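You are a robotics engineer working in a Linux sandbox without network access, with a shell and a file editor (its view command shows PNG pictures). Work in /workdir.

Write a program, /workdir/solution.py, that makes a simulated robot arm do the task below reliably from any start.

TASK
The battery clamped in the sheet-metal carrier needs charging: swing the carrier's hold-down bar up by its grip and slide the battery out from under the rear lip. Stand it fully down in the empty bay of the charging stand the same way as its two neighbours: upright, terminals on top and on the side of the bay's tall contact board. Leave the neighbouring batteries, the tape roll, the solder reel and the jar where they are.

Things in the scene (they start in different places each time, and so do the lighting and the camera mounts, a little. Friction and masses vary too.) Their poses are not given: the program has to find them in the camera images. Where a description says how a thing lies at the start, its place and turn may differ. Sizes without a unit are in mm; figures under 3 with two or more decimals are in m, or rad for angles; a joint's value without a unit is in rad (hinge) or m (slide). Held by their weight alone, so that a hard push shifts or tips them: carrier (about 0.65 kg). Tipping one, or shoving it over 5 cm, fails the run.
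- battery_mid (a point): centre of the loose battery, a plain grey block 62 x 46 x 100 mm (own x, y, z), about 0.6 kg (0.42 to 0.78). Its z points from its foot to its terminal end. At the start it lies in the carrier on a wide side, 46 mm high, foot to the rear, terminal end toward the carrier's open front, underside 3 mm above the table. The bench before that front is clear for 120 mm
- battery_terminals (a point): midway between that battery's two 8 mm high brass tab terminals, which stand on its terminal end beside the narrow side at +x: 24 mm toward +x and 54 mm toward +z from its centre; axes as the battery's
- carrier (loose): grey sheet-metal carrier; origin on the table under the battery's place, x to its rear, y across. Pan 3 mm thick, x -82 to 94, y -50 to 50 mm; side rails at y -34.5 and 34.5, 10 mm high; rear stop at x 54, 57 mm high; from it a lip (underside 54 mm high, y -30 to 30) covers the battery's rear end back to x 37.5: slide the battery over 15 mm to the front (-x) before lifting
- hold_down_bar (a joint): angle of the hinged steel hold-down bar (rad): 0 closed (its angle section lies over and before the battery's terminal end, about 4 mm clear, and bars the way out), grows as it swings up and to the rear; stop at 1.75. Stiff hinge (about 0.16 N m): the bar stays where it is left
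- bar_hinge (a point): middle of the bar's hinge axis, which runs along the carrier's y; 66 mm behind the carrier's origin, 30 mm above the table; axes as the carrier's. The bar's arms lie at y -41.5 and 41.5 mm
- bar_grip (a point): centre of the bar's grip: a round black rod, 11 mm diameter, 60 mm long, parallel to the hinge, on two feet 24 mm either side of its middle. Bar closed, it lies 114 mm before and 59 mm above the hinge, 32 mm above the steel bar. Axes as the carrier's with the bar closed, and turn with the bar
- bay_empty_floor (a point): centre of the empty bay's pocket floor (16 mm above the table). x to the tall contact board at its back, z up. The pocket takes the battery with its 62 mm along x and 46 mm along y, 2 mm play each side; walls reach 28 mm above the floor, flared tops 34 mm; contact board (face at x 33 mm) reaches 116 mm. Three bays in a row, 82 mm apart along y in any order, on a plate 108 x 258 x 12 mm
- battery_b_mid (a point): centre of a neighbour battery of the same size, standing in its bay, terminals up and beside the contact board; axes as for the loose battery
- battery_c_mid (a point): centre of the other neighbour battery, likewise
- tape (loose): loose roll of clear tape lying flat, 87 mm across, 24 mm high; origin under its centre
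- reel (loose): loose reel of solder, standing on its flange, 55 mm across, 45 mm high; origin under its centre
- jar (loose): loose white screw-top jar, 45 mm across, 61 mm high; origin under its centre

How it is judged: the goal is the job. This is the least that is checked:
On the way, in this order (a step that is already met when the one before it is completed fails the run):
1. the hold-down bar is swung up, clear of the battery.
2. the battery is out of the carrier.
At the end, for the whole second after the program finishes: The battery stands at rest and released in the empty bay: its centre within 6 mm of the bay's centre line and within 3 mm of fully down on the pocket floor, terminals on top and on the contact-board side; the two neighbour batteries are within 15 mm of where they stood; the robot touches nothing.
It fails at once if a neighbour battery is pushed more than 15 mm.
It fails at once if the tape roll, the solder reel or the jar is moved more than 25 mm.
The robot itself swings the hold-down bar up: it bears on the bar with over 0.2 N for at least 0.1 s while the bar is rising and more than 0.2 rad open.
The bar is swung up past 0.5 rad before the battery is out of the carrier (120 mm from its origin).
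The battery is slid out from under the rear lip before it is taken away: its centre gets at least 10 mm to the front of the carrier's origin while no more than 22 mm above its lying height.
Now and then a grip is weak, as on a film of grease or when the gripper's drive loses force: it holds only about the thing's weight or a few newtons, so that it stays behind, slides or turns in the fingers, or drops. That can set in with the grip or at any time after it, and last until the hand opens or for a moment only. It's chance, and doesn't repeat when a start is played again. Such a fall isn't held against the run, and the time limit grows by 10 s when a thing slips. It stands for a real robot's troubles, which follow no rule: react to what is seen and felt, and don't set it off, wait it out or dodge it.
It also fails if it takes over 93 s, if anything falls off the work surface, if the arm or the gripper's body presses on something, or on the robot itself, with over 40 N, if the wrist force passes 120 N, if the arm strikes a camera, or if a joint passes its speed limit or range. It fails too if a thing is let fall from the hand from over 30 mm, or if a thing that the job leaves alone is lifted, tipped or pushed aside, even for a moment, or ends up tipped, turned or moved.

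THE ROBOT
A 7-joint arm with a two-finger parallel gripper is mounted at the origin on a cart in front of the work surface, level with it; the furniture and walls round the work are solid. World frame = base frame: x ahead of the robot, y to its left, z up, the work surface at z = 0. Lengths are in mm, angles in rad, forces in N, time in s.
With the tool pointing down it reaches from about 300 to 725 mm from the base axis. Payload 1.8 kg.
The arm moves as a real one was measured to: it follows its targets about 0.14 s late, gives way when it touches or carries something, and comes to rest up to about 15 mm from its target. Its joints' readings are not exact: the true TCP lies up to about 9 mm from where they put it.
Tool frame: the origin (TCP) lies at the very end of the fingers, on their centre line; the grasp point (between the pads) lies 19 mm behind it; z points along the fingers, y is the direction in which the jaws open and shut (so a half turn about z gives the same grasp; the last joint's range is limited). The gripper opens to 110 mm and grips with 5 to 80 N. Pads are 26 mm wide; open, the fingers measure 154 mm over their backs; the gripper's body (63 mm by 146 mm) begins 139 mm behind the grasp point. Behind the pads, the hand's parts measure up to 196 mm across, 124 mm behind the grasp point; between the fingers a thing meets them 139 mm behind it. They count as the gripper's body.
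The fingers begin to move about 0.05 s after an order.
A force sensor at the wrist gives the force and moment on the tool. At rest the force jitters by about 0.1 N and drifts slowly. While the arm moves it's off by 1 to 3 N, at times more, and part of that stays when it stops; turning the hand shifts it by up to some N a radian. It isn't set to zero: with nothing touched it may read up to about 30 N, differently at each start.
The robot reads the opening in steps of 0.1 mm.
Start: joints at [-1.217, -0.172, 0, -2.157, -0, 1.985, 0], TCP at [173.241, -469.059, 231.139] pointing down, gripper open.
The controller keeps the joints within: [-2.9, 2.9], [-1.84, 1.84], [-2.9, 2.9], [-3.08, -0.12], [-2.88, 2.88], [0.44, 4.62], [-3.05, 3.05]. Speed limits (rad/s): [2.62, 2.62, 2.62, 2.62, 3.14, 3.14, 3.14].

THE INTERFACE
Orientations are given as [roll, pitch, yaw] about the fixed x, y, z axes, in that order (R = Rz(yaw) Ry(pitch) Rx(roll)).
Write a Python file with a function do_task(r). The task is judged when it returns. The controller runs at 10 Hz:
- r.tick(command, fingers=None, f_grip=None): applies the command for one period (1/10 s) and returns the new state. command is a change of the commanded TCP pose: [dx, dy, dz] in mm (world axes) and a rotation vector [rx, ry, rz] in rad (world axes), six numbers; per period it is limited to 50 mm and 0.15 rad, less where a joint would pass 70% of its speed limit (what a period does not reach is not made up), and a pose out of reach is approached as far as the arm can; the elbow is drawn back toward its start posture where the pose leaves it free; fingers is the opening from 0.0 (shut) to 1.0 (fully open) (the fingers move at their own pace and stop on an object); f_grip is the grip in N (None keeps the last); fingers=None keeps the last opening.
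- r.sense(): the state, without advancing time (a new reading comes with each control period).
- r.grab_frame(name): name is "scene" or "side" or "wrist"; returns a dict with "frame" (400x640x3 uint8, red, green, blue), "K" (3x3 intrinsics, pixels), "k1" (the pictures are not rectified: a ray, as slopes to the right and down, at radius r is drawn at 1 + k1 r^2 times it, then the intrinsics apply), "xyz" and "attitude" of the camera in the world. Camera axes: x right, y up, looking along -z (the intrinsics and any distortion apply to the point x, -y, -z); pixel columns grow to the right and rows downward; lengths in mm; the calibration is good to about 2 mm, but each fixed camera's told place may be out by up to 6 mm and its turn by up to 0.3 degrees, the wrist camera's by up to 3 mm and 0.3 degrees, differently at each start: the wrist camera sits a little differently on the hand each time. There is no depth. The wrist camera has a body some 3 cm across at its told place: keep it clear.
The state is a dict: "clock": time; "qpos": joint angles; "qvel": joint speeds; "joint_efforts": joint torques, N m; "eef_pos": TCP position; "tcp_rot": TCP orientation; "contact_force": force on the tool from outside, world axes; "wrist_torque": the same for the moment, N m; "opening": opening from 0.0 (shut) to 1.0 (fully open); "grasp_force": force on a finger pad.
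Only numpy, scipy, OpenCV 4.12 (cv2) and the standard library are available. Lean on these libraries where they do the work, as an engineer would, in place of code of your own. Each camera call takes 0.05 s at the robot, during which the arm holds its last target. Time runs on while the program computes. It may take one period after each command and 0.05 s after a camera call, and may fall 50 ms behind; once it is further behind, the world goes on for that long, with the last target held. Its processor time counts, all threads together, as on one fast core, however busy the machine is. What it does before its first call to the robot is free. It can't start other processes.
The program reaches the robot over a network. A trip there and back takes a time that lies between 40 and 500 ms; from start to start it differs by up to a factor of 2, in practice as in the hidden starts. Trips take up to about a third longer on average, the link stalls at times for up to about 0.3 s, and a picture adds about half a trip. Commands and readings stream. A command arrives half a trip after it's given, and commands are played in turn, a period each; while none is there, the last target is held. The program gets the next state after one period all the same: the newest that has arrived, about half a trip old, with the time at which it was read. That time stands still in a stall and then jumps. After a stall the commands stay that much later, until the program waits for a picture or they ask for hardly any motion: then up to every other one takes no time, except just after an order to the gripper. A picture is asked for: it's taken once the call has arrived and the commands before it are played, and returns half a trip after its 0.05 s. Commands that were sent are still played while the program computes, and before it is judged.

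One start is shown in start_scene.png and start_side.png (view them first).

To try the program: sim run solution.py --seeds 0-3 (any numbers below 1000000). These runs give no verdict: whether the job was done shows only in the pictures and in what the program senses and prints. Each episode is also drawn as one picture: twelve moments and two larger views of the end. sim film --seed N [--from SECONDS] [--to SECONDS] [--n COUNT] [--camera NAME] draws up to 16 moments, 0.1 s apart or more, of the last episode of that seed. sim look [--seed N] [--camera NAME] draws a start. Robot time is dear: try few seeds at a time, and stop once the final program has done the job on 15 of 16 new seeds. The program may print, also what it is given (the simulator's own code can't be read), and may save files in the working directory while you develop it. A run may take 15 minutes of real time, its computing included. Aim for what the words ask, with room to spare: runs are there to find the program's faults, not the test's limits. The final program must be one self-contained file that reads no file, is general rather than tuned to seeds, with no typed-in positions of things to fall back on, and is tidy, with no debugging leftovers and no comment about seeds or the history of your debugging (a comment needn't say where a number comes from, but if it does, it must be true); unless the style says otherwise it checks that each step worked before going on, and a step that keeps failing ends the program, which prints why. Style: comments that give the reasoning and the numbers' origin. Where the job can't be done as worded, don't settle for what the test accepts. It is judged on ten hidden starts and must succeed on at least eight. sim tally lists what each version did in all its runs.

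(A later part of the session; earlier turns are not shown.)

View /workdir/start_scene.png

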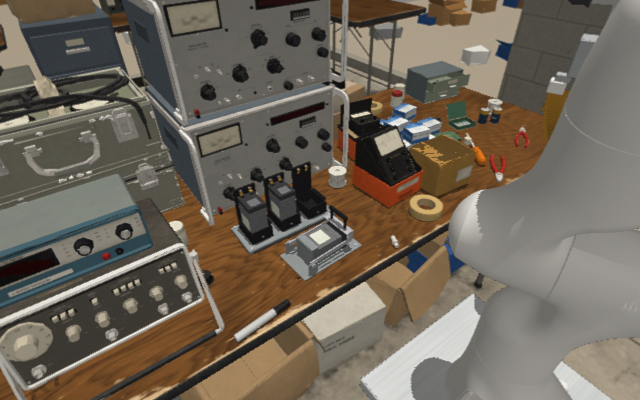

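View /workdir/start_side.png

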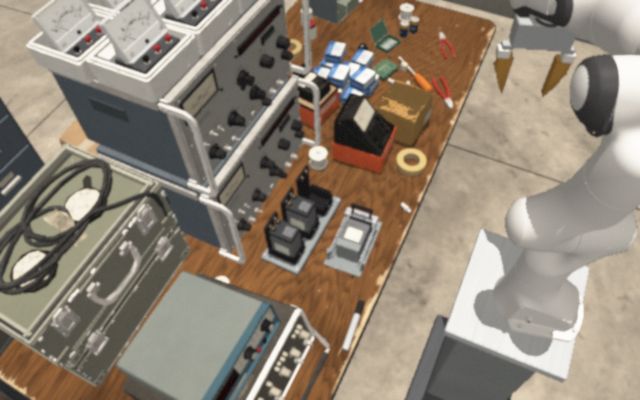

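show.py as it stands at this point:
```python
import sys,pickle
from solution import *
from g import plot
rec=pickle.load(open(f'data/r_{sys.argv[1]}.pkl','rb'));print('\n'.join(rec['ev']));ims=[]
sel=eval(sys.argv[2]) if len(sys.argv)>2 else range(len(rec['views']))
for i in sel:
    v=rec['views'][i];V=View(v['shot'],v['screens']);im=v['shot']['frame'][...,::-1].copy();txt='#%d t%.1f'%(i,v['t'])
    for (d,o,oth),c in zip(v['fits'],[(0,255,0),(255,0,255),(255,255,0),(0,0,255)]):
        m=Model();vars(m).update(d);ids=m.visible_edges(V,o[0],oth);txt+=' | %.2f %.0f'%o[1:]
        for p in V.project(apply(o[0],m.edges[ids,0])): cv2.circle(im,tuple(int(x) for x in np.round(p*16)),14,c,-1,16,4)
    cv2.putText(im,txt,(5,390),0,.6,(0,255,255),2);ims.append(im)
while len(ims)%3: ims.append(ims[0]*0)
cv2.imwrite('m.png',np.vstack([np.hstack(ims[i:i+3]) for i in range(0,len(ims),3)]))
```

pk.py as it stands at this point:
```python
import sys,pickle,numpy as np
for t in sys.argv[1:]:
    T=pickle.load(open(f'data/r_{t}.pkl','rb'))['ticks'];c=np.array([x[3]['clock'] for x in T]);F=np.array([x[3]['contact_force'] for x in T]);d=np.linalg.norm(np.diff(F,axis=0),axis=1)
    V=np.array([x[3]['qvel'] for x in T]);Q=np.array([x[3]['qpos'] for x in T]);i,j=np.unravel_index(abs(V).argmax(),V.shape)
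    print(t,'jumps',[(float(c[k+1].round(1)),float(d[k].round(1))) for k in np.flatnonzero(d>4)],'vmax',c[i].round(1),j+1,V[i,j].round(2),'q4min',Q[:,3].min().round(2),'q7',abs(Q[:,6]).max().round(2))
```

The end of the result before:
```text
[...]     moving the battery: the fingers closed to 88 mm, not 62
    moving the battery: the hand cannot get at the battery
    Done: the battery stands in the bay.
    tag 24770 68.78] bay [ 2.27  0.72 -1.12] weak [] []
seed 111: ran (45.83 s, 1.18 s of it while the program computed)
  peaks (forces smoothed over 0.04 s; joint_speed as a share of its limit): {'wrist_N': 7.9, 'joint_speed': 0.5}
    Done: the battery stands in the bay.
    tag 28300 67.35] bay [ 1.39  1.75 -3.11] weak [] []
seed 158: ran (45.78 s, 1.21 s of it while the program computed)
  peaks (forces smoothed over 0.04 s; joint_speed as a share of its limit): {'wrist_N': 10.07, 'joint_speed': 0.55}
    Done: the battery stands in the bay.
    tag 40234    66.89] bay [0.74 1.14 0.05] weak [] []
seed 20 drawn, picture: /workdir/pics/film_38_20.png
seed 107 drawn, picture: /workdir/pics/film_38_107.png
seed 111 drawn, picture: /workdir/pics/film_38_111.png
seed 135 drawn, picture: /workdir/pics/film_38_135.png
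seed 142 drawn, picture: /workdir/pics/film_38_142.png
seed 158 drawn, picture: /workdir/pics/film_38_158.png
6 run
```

```bash
cd /workdir; for t in 51064 4218 59239 24770; do echo; python3 show.py $t '[2]' | grep -v -E 'see_carrier|release|see_stand' | sed -n '1p;/raise_bar/,$p' | cut -c1-150; done; python3 pk.py 51064 4218 59239 24770; python3 show.py 24770 'range(2,8)' >/dev/null
```

View /workdir/pics/film_38_107.png

```text

  3.7 survey (0.57) [466.46 -49.36   4.26  -0.02  -0.11  86.42] [611.4   13.2    3.58   0.12  -0.04  -4.43] -82.0
 12.7 raise_bar (0.20) 1.6762174779588637
 13.4 choose_place (0.09) [416.72 136.25  55.99 -48.58 -60.06]
 13.4 choose_grip (0.61) [466.05 -55.38  41.26 -93.58  30.  ] 88.0
 16.5 travel (0.07) [464.65 -77.83 105.23 -93.58  30.  ]
 17.2 see_battery (0.23) [ 466.22  -51.9    30.2    -3.16 -125.83  125.9 ] carrier [-0.5   0.22 25.43] bay [-139.71    5.95  -39.14]
 17.2 choose_grip (0.01) [465.92 -57.89  41.21 -92.83  30.  ] 88.0
 19.5 settle err [ 0.98 -0.41 -0.3   0.11 -0.01 -0.22] F [0.55 0.51 0.36] open 88.0 gf 0.0
 19.9 grip err [ 1.1   0.59 -0.08  0.15 -0.04 -0.1 ] F [ 0.18  0.17 -0.33] open 59.5 gf 69.9
 21.2 see_in_hand (0.01) [ 0.73  0.98 -5.41 90.94 90.85 52.24] [-31.17  -0.02  26.42] [ 0.36 -0.09 -2.73]
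 22.3 see_in_hand (0.00) [ 0.62  0.93 -5.4  90.89 90.72 52.33] [-32.04  -4.5   57.11] [ 0.39 -0.24 -5.85]
 22.4 choose_place (0.08) [416.58 137.58  56.29 -47.83 -59.9 ]
 26.5 travel (0.10) [416.58 137.58  78.29 -47.83 -59.9 ]
 27.3 see_in_hand (0.01) [ 0.35  1.62 -5.03 90.93 90.72 52.32] [172.42  48.33  81.33] [-0.52 -0.61 -7.22]
 29.7 press_down (0.04) [ 430.76  122.77   50.08    0.98   -2.13 -137.63] [-188.53  177.4   -19.61] [-1.47  0.3  -2.58]
 31.1 choose_grip (0.02) [430.01 123.5   83.06 -47.65   0.  ] 88.0
 32.4 travel (0.02) [386.22 171.54 153.06 -47.65   0.  ]
 33.3 see_battery (0.12) [ 436.3   124.4    54.01   -0.     -0.   -137.24] carrier [172.46  39.77  51.65] bay [-183.13  179.46  -15.69]
 33.3 choose_grip (0.01) [436.3  124.4   87.01 -47.24   0.  ] 88.0
 35.9 settle err [-0.04 -0.52  0.79  0.   -0.05 -0.04] F [-0.47 -0.04 -0.19] open 88.0 gf 0.0
 36.3 grip err [ 0.33 -0.47  0.85  0.01 -0.12 -0.01] F [-1.07 -0.44  2.16] open 59.5 gf 69.9
 37.5 see_in_hand (0.01) [ -0.36   0.94  15.17 127.27 127.22   0.15] [172.51  37.74  83.9 ] [ 0.08 -0.08 -6.16]
 37.5 choose_place (0.01) [460.75 164.64  84.17 -32.24  -0.11]
 38.2 travel (0.02) [460.75 164.64 106.17 -32.24  -0.11]
 38.7 see_in_hand (0.01) [  -0.61    0.83   15.39 -127.34 -127.22   -0.3 ] [215.4   16.61  76.1 ] [-0.33 -0.3  -6.1 ]
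 40.3 press_down (0.03) [ 462.19  163.48   53.79    0.63   -0.1  -122.2 ] [-160.34  220.43  -16.01] [-0.88 -0.31 -1.86]
 41.6 choose_grip (0.00) [ 461.91  163.38   86.79 -122.2   -15.  ] 72.0
 43.3 travel (0.03) [ 434.66  120.11  155.26 -122.2   -15.  ]
 43.9 see_battery (0.11) [ 463.2   164.72   54.9     0.14   -0.06 -121.75] carrier [214.39  15.46  52.54] bay [-159.43  221.75  -14.9 ]
 43.9 choose_grip (0.00) [ 463.13  164.72   87.9  -121.75  -15.  ] 72.0
 46.5 settle err [-0.35 -0.06  1.16  0.14  0.02  0.19] F [ 0.98  0.13 -0.32] open 72.1 gf 0.0
 46.9 grip err [-0.1  -0.14  1.16  0.11 -0.03  0.19] F [-0.15 -0.25 -0.27] open 44.1 gf 31.4
 48.2 choose_grip (0.00) [ 463.15  164.79   87.9  -121.55  -15.  ] 72.0
 48.8 travel (0.01) [ 436.39  121.21  156.37 -121.55  -15.  ]
 49.4 see_battery (0.12) [ 462.9   165.14   54.75    0.22   -0.02 -121.35] carrier [214.79  15.79  52.39] bay [-159.76  222.14  -15.05]
 49.4 choose_grip (0.00) [ 462.8   165.1    87.75 -121.35  -15.  ] 72.0
 52.0 settle err [-0.14 -0.02  1.41  0.17  0.    0.1 ] F [0.04 0.18 0.05] open 72.1 gf 0.0
 52.4 grip err [ 0.07 -0.07  1.41  0.18 -0.03  0.1 ] F [-0.07 -0.42 -0.06] open 43.0 gf 70.0
 53.6 see_in_hand (0.01) [ -8.08   0.86  13.84 178.46   0.08  23.47] [214.6   14.27  84.77] [-0.21 -0.09 -6.38]
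 57.9 travel (0.11) [587.42 -66.58 151.2   -4.43 -14.99]
 59.0 see_in_hand (0.00) [ -8.48   0.9   14.36 178.46   0.2   23.38] [ -10.05 -132.72  128.17] [-1.55 -0.87 -6.04]
 61.1 settle err [ 1.86 -0.87 -0.12 -0.02  0.28  0.04] F [-2.98 -0.75 -5.67] open 43.0 gf 70.0
 62.4 enter (0.06) True [ 1.53 -0.33  1.78] [-2.82 -0.46 -5.62]
 63.9 press_down (0.02) [606.65 -69.31  73.1    0.03  -0.14  -4.36] [ 1.88 -0.05  1.7 ] [-8.57 -0.07  4.15]
 65.8 travel (0.01) [579.43 -67.09 176.29  -4.44 -15.  ]
 66.7 see_battery (0.16) [605.36 -68.66  72.31  -0.01   0.    -4.7 ] carrier [  -9.62 -141.12   69.37] bay [1.58 0.72 0.84]

  3.6 survey (0.54) [476.6  -78.34   2.09  -0.17  -0.07  90.08] [611.45 106.42   6.04   0.16  -0.07   5.32] 0.0
 11.9 raise_bar (0.19) 1.6741659681124184
 12.2 choose_place (0.10) [431.74 108.25  34.   135.08   0.06]
 12.2 choose_grip (0.30) [476.54 -84.32  39.1  -89.92   0.  ] 88.0
 15.1 travel (0.07) [476.54 -84.32 109.1  -89.92   0.  ]
 15.9 see_battery (0.20) [ 473.02  -79.26   27.61   -0.31 -127.11  127.21] carrier [ 1.21  1.74 25.59] bay [-155.01 -172.    -43.76]
 15.9 choose_grip (0.01) [472.99 -85.26  38.62 -90.26   0.  ] 88.0
 18.1 settle err [-0.06 -0.38 -1.1   0.05  0.03 -0.06] F [-0.05 -0.49 -0.49] open 88.0 gf 0.0
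 18.5 grip err [ 0.49 -0.5  -0.66  0.03 -0.08 -0.05] F [-0.94 -0.2   0.33] open 59.6 gf 69.9
 19.0 see_in_hand (0.00) [-6.15  1.65 -8.89 69.68 69.75 69.04] [ 0.67  1.53 26.56] [-0.07  0.18 -1.59]
 20.5 choose_place (0.10) [431.71 108.34  34.   134.64   0.55]
 20.5 choose_grip (0.30) [471.85 -85.66  38.94 -90.36   0.  ] 88.0
 21.0 travel (0.01) [471.85 -85.66 108.94 -90.36   0.  ]
 21.8 see_battery (0.20) [ 472.26  -79.97   27.49   -0.19 -124.81  128.99] carrier [ 0.2   0.62 26.03] bay [-155.83 -172.63  -43.88]
 21.8 choose_grip (0.01) [472.22 -85.96  38.68 -90.44   0.  ] 88.0
 24.0 settle err [-0.18  0.42 -1.16  0.05  0.04  0.02] F [ 0.4  -0.2   0.37] open 88.0 gf 0.0
 24.4 grip err [ 0.14  0.32 -0.64  0.03 -0.02  0.02] F [-0.56  0.06 -1.38] open 58.9 gf 70.0
 25.7 see_in_hand (0.00) [-5.73  1.62 -8.45 70.43 70.42 68.56] [-31.19   2.33  26.19] [-0.28  0.37 -2.73]
 27.0 see_in_hand (0.01) [-5.61  1.58 -8.77 70.41 70.42 68.58] [-31.69  -1.2   57.  ] [-0.37 -0.09 -6.16]
 27.1 choose_place (0.10) [430.75 107.08  33.07 134.56   1.53]
 32.7 travel (0.12) [430.75 107.08  55.07 134.56   1.53]
 33.5 see_in_hand (0.00) [-5.42  1.48 -9.35 69.99 70.05 68.86] [183.34  40.45  36.39] [-1.4   0.97 -6.06]
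 35.1 press_down (0.03) [438.36 107.74  25.44 -84.8  -35.37  34.25] [-172.2    17.4   -46.42] [-3.22  0.87  3.54]
 36.4 choose_grip (0.06) [434.15 112.01  36.44 134.55  42.  ] 88.0
 37.4 travel (0.02) [413.02 133.47  94.88 134.55  42.  ]
 38.6 see_battery (0.16) [435.9  109.56  24.74 -85.09 -34.62  34.63] carrier [189.58  38.16  23.57] bay [-174.48   19.44  -47.13]
 38.6 choose_grip (0.00) [431.71 113.85  35.74 134.29  42.  ] 88.0
 40.5 settle err [ 0.3   0.59 -0.96  0.22  0.26 -0.19] F [-1.08  0.54 -0.27] open 88.0 gf 0.1
 40.9 grip err [ 0.55  0.47 -0.83  0.13  0.22 -0.12] F [-1.02 -0.22 -0.42] open 58.9 gf 70.0
 42.4 see_in_hand (0.01) [ 2.    1.13 -6.79 98.53 98.67 44.3 ] [191.31  35.32  51.35] [ 0.31  0.27 -7.22]
 42.5 choose_place (0.05) [463.58 146.31  56.61 -30.71 -48.39]
 47.4 travel (0.10) [463.58 146.31  78.61 -30.71 -48.39]
 48.4 see_in_hand (0.00) [ 1.4   1.42 -5.65 98.61 98.7  44.23] [220.37  -4.03  73.15] [ 0.28 -0.2  -5.61]
 50.0 press_down (0.03) [ 488.7   146.92   52.66    2.12   -2.39 -119.88] [-118.41   51.83  -19.36] [ 0.87  1.72 -1.83]
 51.4 choose_grip (0.00) [ 487.25  147.4    85.63 -119.89  -15.  ] 72.0
 53.2 travel (0.03) [ 461.77  103.07  154.09 -119.89  -15.  ]
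 53.9 see_battery (0.11) [ 488.5   148.33   51.1     0.21   -0.07 -119.3 ] carrier [228.65 -14.22  49.93] bay [-118.48   53.24  -20.93]
 53.9 choose_grip (0.00) [ 488.39  148.31   84.1  -119.3   -15.  ] 72.0
 56.9 settle err [-0.11 -0.57 -1.33  0.24  0.11 -0.22] F [ 0.55 -0.4   0.65] open 72.1 gf 0.0
 57.3 grip err [ 0.06 -0.91 -1.28  0.13  0.08 -0.13] F [-0.57  0.74  2.18] open 43.1 gf 70.0
 58.5 see_in_hand (0.00) [ -9.32   1.62  12.79 178.47   0.11  23.38] [228.23 -18.69  75.77] [-0.35 -0.16 -6.4 ]
 60.6 travel (0.04) [488.39 148.31 112.1    5.32 -14.93]
 62.2 travel (0.04) [595.07 106.22 153.13   5.32 -14.93]
 63.3 see_in_hand (0.00) [ -9.47   1.43  12.69 178.46   0.24  23.34] [ 186.3  -128.35  119.67] [ 0.4   0.49 -6.44]
 64.5 settle err [ 0.15  0.31 -0.35  0.07  0.14 -0.15] F [ 0.21  0.44 -6.29] open 43.1 gf 70.0
 65.7 enter (0.04) True [ 0.26  0.2  -0.8 ] [ 0.07  0.29 -6.52]
 67.2 press_down (0.02) [612.53 106.05  70.04  -0.11  -0.19   5.28] [ 1.28  0.21 -0.89] [-5.34 -0.49  3.42]
 69.1 travel (0.01) [585.69 103.24 175.75   5.37 -15.  ]
 70.1 see_battery (0.16) [612.14 106.48  69.03   0.    -0.     5.29] carrier [ 187.5  -138.1    67.84] bay [ 1.16  0.5  -2.17]

  3.7 survey (0.58) [457.3  -25.23   0.96  -0.21  -0.08 107.33] [624.89  32.24   1.46   0.12  -0.22   0.21] 82.0
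 11.6 raise_bar (0.18) 1.6630721946022564
 12.4 choose_place (0.27) [394.67 142.8   34.   -27.67 -36.1 ]
 12.4 choose_grip (0.76) [459.   -30.94  37.97 107.33 -36.  ] 88.0
 15.5 travel (0.07) [466.87 -56.19  99.38 107.33 -36.  ]
 16.7 see_battery (0.21) [ 455.81  -26.74   24.33  -17.    115.48 -119.2 ] carrier [ 0.93  0.64 24.1 ] bay [-169.21 -140.31  -42.34]
 16.7 choose_grip (0.00) [457.62 -32.46  35.53 107.55 -36.  ] 88.0
 19.0 settle err [ 1.44 -0.27 -0.36  0.16 -0.09 -0.03] F [ 0.55 -0.14 -0.24] open 88.0 gf 0.0
 19.4 grip err [ 1.45 -0.07 -0.35  0.09 -0.09  0.03] F [ 0.16  0.3  -0.31] open 59.5 gf 70.0
 20.7 see_in_hand (0.00) [ -1.09  -0.42  -6.24  96.42 -96.44 -46.65] [-30.86   0.2   26.09] [-0.23  0.25 -2.54]
 21.9 see_in_hand (0.00) [ -1.06  -0.32  -6.44  96.52 -96.59 -46.56] [-31.27  -2.37  58.06] [-0.14  0.1  -5.51]
 22.1 choose_place (0.25) [393.64 142.94  33.48 -27.45 -38.54]
 27.3 travel (0.13) [393.64 142.94  55.48 -27.45 -38.54]
 28.1 see_in_hand (0.00) [ -1.17  -0.17  -7.06  95.96 -96.08 -47.16] [174.19  -0.88  53.16] [-0.47  0.12 -4.51]
 29.8 press_down (0.03) [412.03 138.18  23.04 -81.89 -50.64  48.42] [-212.38   24.77  -43.82] [-3.68  0.39  5.14]
 31.9 choose_grip (0.70) [406.67 140.87  33.79 153.35  58.  ] 88.0
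 36.8 travel (0.10) [372.56 157.98  82.64 153.35  58.  ]
 37.8 see_battery (0.16) [414.06 138.73  23.34 -79.27 -50.66  50.61] carrier [171.55  -9.73  25.26] bay [-210.35   25.32  -43.53]
 37.8 choose_grip (0.02) [408.62 141.25  34.34 155.13  58.  ] 88.0
 39.8 settle err [ 1.45  1.11  0.01  0.22  0.21 -0.2 ] F [0.35 0.34 0.85] open 88.0 gf 0.0
 40.2 grip err [ 1.46  2.72 -0.19  0.33  0.24 -0.06] F [-1.77 -0.05  0.16] open 59.6 gf 70.0
 41.5 see_in_hand (0.00) [  6.12  -0.27  -8.5  109.13 109.19  31.31] [173.05 -12.95  55.85] [-0.01  0.29 -6.06]
 41.5 choose_place (0.02) [ 523.57 -141.31   55.66  -39.87  -32.01]
 47.0 travel (0.11) [ 523.57 -141.31   77.66  -39.87  -32.01]
 47.9 see_in_hand (0.00) [  5.88  -0.44  -8.78 109.03 109.15  31.41] [-137.99  -39.43   75.88] [-0.85 -0.08 -5.9 ]
 49.5 press_down (0.02) [ 537.79 -150.19   50.99    0.91   -1.44 -129.9 ] [ -87.59 -264.    -15.74] [-2.02 -0.09 -1.59]
 51.0 choose_grip (0.00) [ 537.13 -149.76   83.98 -129.9   -15.  ] 72.0
 52.7 travel (0.03) [ 504.32 -188.99  152.44 -129.9   -15.  ]
 53.3 see_battery (0.12) [ 538.45 -150.1    50.12    0.2    -0.04 -129.27] carrier [-141.26  -42.1    52.  ] bay [ -86.93 -263.92  -16.6 ]
 53.3 choose_grip (0.00) [ 538.35 -150.13   83.12 -129.27  -15.  ] 72.0
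 55.8 settle err [ 1.07  0.57 -1.23  0.01  0.02 -0.03] F [-0.78 -0.04 -0.93] open 72.1 gf 0.0
 56.2 grip err [ 0.88  0.69 -1.12 -0.    0.01 -0.05] F [ 0.26  0.42 -0.19] open 43.6 gf 69.9
 57.3 see_in_hand (0.00) [ -6.62  -0.01  11.49 178.42   0.13  23.66] [-143.12  -43.9    84.54] [ 0.48  0.21 -4.67]
 62.0 travel (0.09) [605.59 113.92 146.72   0.21 -15.11]
 63.1 see_in_hand (0.00) [ -6.63  -0.09  11.32 178.41   0.24  23.61] [  87.92 -194.31  116.93] [-0.27 -0.11 -5.05]
 64.6 settle err [ 0.81  0.39 -0.79 -0.    0.06  0.02] F [-0.4  -0.08 -5.  ] open 43.6 gf 69.9
 65.8 enter (0.04) True [ 0.76  0.62 -1.68] [-0.15 -0.53 -4.77]
 67.3 press_down (0.02) [625.99 114.75  68.71  -0.03  -0.26  -0.05] [ 1.85  0.63 -0.09] [-6.25 -1.    6.3 ]
 69.1 travel (0.01) [598.9  113.15 173.73   0.05 -15.  ]
 70.0 see_battery (0.16) [625.11 115.09  68.07   0.01  -0.01  -0.24] carrier [  85.91 -204.1    69.77] bay [ 1.41  0.59 -0.8 ]

  3.7 survey (0.63) [451.23 -37.7    1.64  -0.4   -0.01 118.8 ] [614.58 109.78   2.56   0.07  -0.08  -2.8 ] -82.0
 11.5 raise_bar (0.19) 1.6727742127630438
 12.1 choose_place (0.17) [404.39 147.94  56.05 133.8   53.72]
 12.1 choose_grip (0.55) [453.99 -42.89  38.67 118.8  -36.  ] 88.0
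 15.2 travel (0.07) [466.74 -66.07 100.07 118.8  -36.  ]
 16.2 see_battery (0.19) [ 453.83  -39.14   26.43  -29.19  110.62 -110.68] carrier [ 0.41 -2.23 23.25] bay [-153.25  -74.57  -41.74]
 16.2 choose_grip (0.01) [456.79 -44.35  37.43 119.58 -36.  ] 88.0
 18.4 settle err [ 1.01  0.55 -1.22  0.01 -0.06  0.04] F [ 0.43 -0.25  0.  ] open 88.0 gf 0.0
 18.7 !! grip the fingers closed to 88 mm, not 62
 21.4 travel (0.02) [457.42 -44.65 215.   119.64  -8.  ]
 23.6 search_battery (1.00) [ 454.7   -35.46   23.62  -32.33  120.64 -102.85] 0.82987607 48.30462
 23.6 find_battery (1.04) [ 454.7   -35.46   23.62  -32.33  120.64 -102.85]
 24.1 choose_place (0.30) None
 24.3 choose_place (0.12) None
 24.6 choose_place (0.30) None
 24.7 choose_place (0.10) None
 24.8 choose_place (0.12) None
 24.9 choose_place (0.11) None
 24.9 !! choose_grip the hand cannot get at the battery
 26.0 travel (0.01) [454.94 -43.56 215.   119.32  -8.  ]
 27.5 search_battery (1.00) [ 454.96  -34.79   25.14  -31.64  120.82 -101.34] 0.83685577 55.722946
 27.5 find_battery (1.02) [ 454.96  -34.79   25.14  -31.64  120.82 -101.34]
 28.0 choose_place (0.26) [408.46 178.07  33.83 -30.32 -26.06]
 28.0 choose_grip (0.47) [457.88 -39.92  35.11 119.68 -36.  ] 88.0
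 28.9 travel (0.02) [470.98 -62.91  96.51 119.68 -36.  ]
 29.9 see_battery (0.18) [ 456.04  -37.36   23.65  -26.35  107.07 -112.64] carrier [ 2.88 -2.45 23.66] bay [-151.13  -72.68  -44.52]
 29.9 choose_grip (0.00) [458.97 -42.58  35.   119.29 -36.  ] 88.0
 32.5 settle err [ 1.53  0.8   0.15  0.11 -0.15 -0.07] F [-0.03  0.37 -0.19] open 88.0 gf 0.0
 32.8 grip err [-0.42  0.22  0.21  0.05  0.02  0.13] F [ 0.22 -0.57 -0.86] open 59.5 gf 70.0
 34.1 see_in_hand (0.01) [ -1.75   1.45  -7.82  97.18 -97.19 -45.83] [-31.17  -3.9   25.63] [-0.67  0.07 -2.11]
 35.2 see_in_hand (0.01) [ -1.72   1.47  -7.97  97.28 -97.31 -45.74] [-34.16  -3.97  55.63] [-0.14 -0.41 -5.86]
 35.3 choose_place (0.08) [403.   179.63  55.71 149.29  50.34]
 39.1 travel (0.09) [403.   179.63  77.71 149.29  50.34]
 39.9 see_in_hand (0.00) [ -1.37   1.56  -9.24  96.82 -96.88 -46.25] [208.51 -73.1   77.49] [-0.07  0.13 -5.42]
 41.5 press_down (0.03) [ 425.32  177.18   52.59    2.03   -2.68 -120.51] [-192.26  140.13  -15.78] [-2.45 -0.12  3.1 ]
 43.0 choose_grip (0.00) [ 423.85  177.81   85.55 -120.52  -15.  ] 72.0
 47.2 travel (0.07) [ 397.88  133.75  154.02 -120.52  -15.  ]
 48.4 see_battery (0.13) [ 425.15  177.72   51.27    0.27   -0.07 -119.78] carrier [205.21 -80.57  51.67] bay [-192.45  140.66  -17.1 ]
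 48.4 choose_grip (0.00) [ 425.03  177.68   84.27 -119.78  -15.  ] 72.0
 51.6 settle err [ 1.1  -2.03 -0.41 -0.49 -0.17  0.02] F [-0.21  0.63  0.3 ] open 72.1 gf 0.0
 51.9 grip err [ 0.69 -1.97 -0.51 -0.47 -0.12 -0.01] F [ 0.97 -0.03 -1.37] open 43.5 gf 69.9
 53.0 see_in_hand (0.00) [ -9.83   1.77  12.94 178.35   0.11  24.27] [205.32 -83.28  79.57] [ 0.48 -0.17 -6.37]
 55.1 travel (0.04) [425.03 177.68 112.27  -2.8  -15.5 ]
 58.1 travel (0.06) [594.46  30.31 149.85  -2.8  -15.5 ]
 59.2 see_in_hand (0.00) [ -9.95   1.99  13.15 178.35   0.19  24.27] [ -12.02 -159.16  116.56] [-0.56 -0.22 -5.76]
 60.3 settle err [ 0.1   0.67 -0.57  0.1   0.16 -0.04] F [-0.63 -0.04 -6.1 ] open 43.6 gf 69.9
 61.5 enter (0.04) True [-0.    0.62 -1.01] [-0.55 -0.39 -5.7 ]
 63.0 press_down (0.02) [611.64  27.54  70.29   0.01  -0.25  -2.8 ] [ 1.71  0.51 -0.14] [-6.71 -0.57  4.47]
 64.9 travel (0.01) [584.71  28.23 175.37  -2.69 -15.  ]
 65.8 see_battery (0.17) [611.19  28.06  68.5    0.    -0.01  -3.15] carrier [ -17.3  -167.19   68.78] bay [ 2.27  0.72 -1.12]
51064 jumps [(1.0, 4.1), (1.2, 4.3), (1.4, 4.1), (29.9, 4.6), (30.1, 5.6), (32.2, 4.3), (36.5, 6.8), (39.9, 4.1), (52.6, 4.0), (63.4, 8.9), (64.0, 5.2)] vmax 56.6 7 -1.73 q4min -2.66 q7 2.65
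4218 jumps [(1.0, 4.8), (32.3, 17.5), (32.4, 6.8), (32.5, 7.5), (32.6, 10.6), (32.7, 8.2), (34.5, 10.3), (35.9, 9.9), (36.0, 8.8), (41.1, 5.1), (49.1, 6.4), (50.4, 5.1), (52.4, 4.6), (57.5, 7.2), (66.7, 8.5), (67.6, 4.9)] vmax 46.0 7 1.73 q4min -2.88 q7 2.21
59239 jumps [(24.0, 5.0), (26.9, 4.3), (27.0, 14.7), (27.1, 5.6), (27.2, 8.8), (29.3, 6.7), (30.3, 6.1), (40.4, 6.5), (46.9, 5.3), (49.0, 23.5), (49.1, 20.5), (56.4, 5.1), (66.7, 11.7), (67.7, 5.6)] vmax 46.8 5 -1.93 q4min -2.95 q7 2.62
24770 jumps [(0.6, 4.0), (1.1, 4.2), (1.8, 4.1), (4.3, 4.0), (7.3, 7.3), (7.4, 6.9), (37.1, 4.9), (37.8, 4.6), (41.8, 4.1), (51.8, 4.2), (62.5, 7.3), (63.4, 4.8)] vmax 13.4 7 -1.6 q4min -2.84 q7 2.72
```

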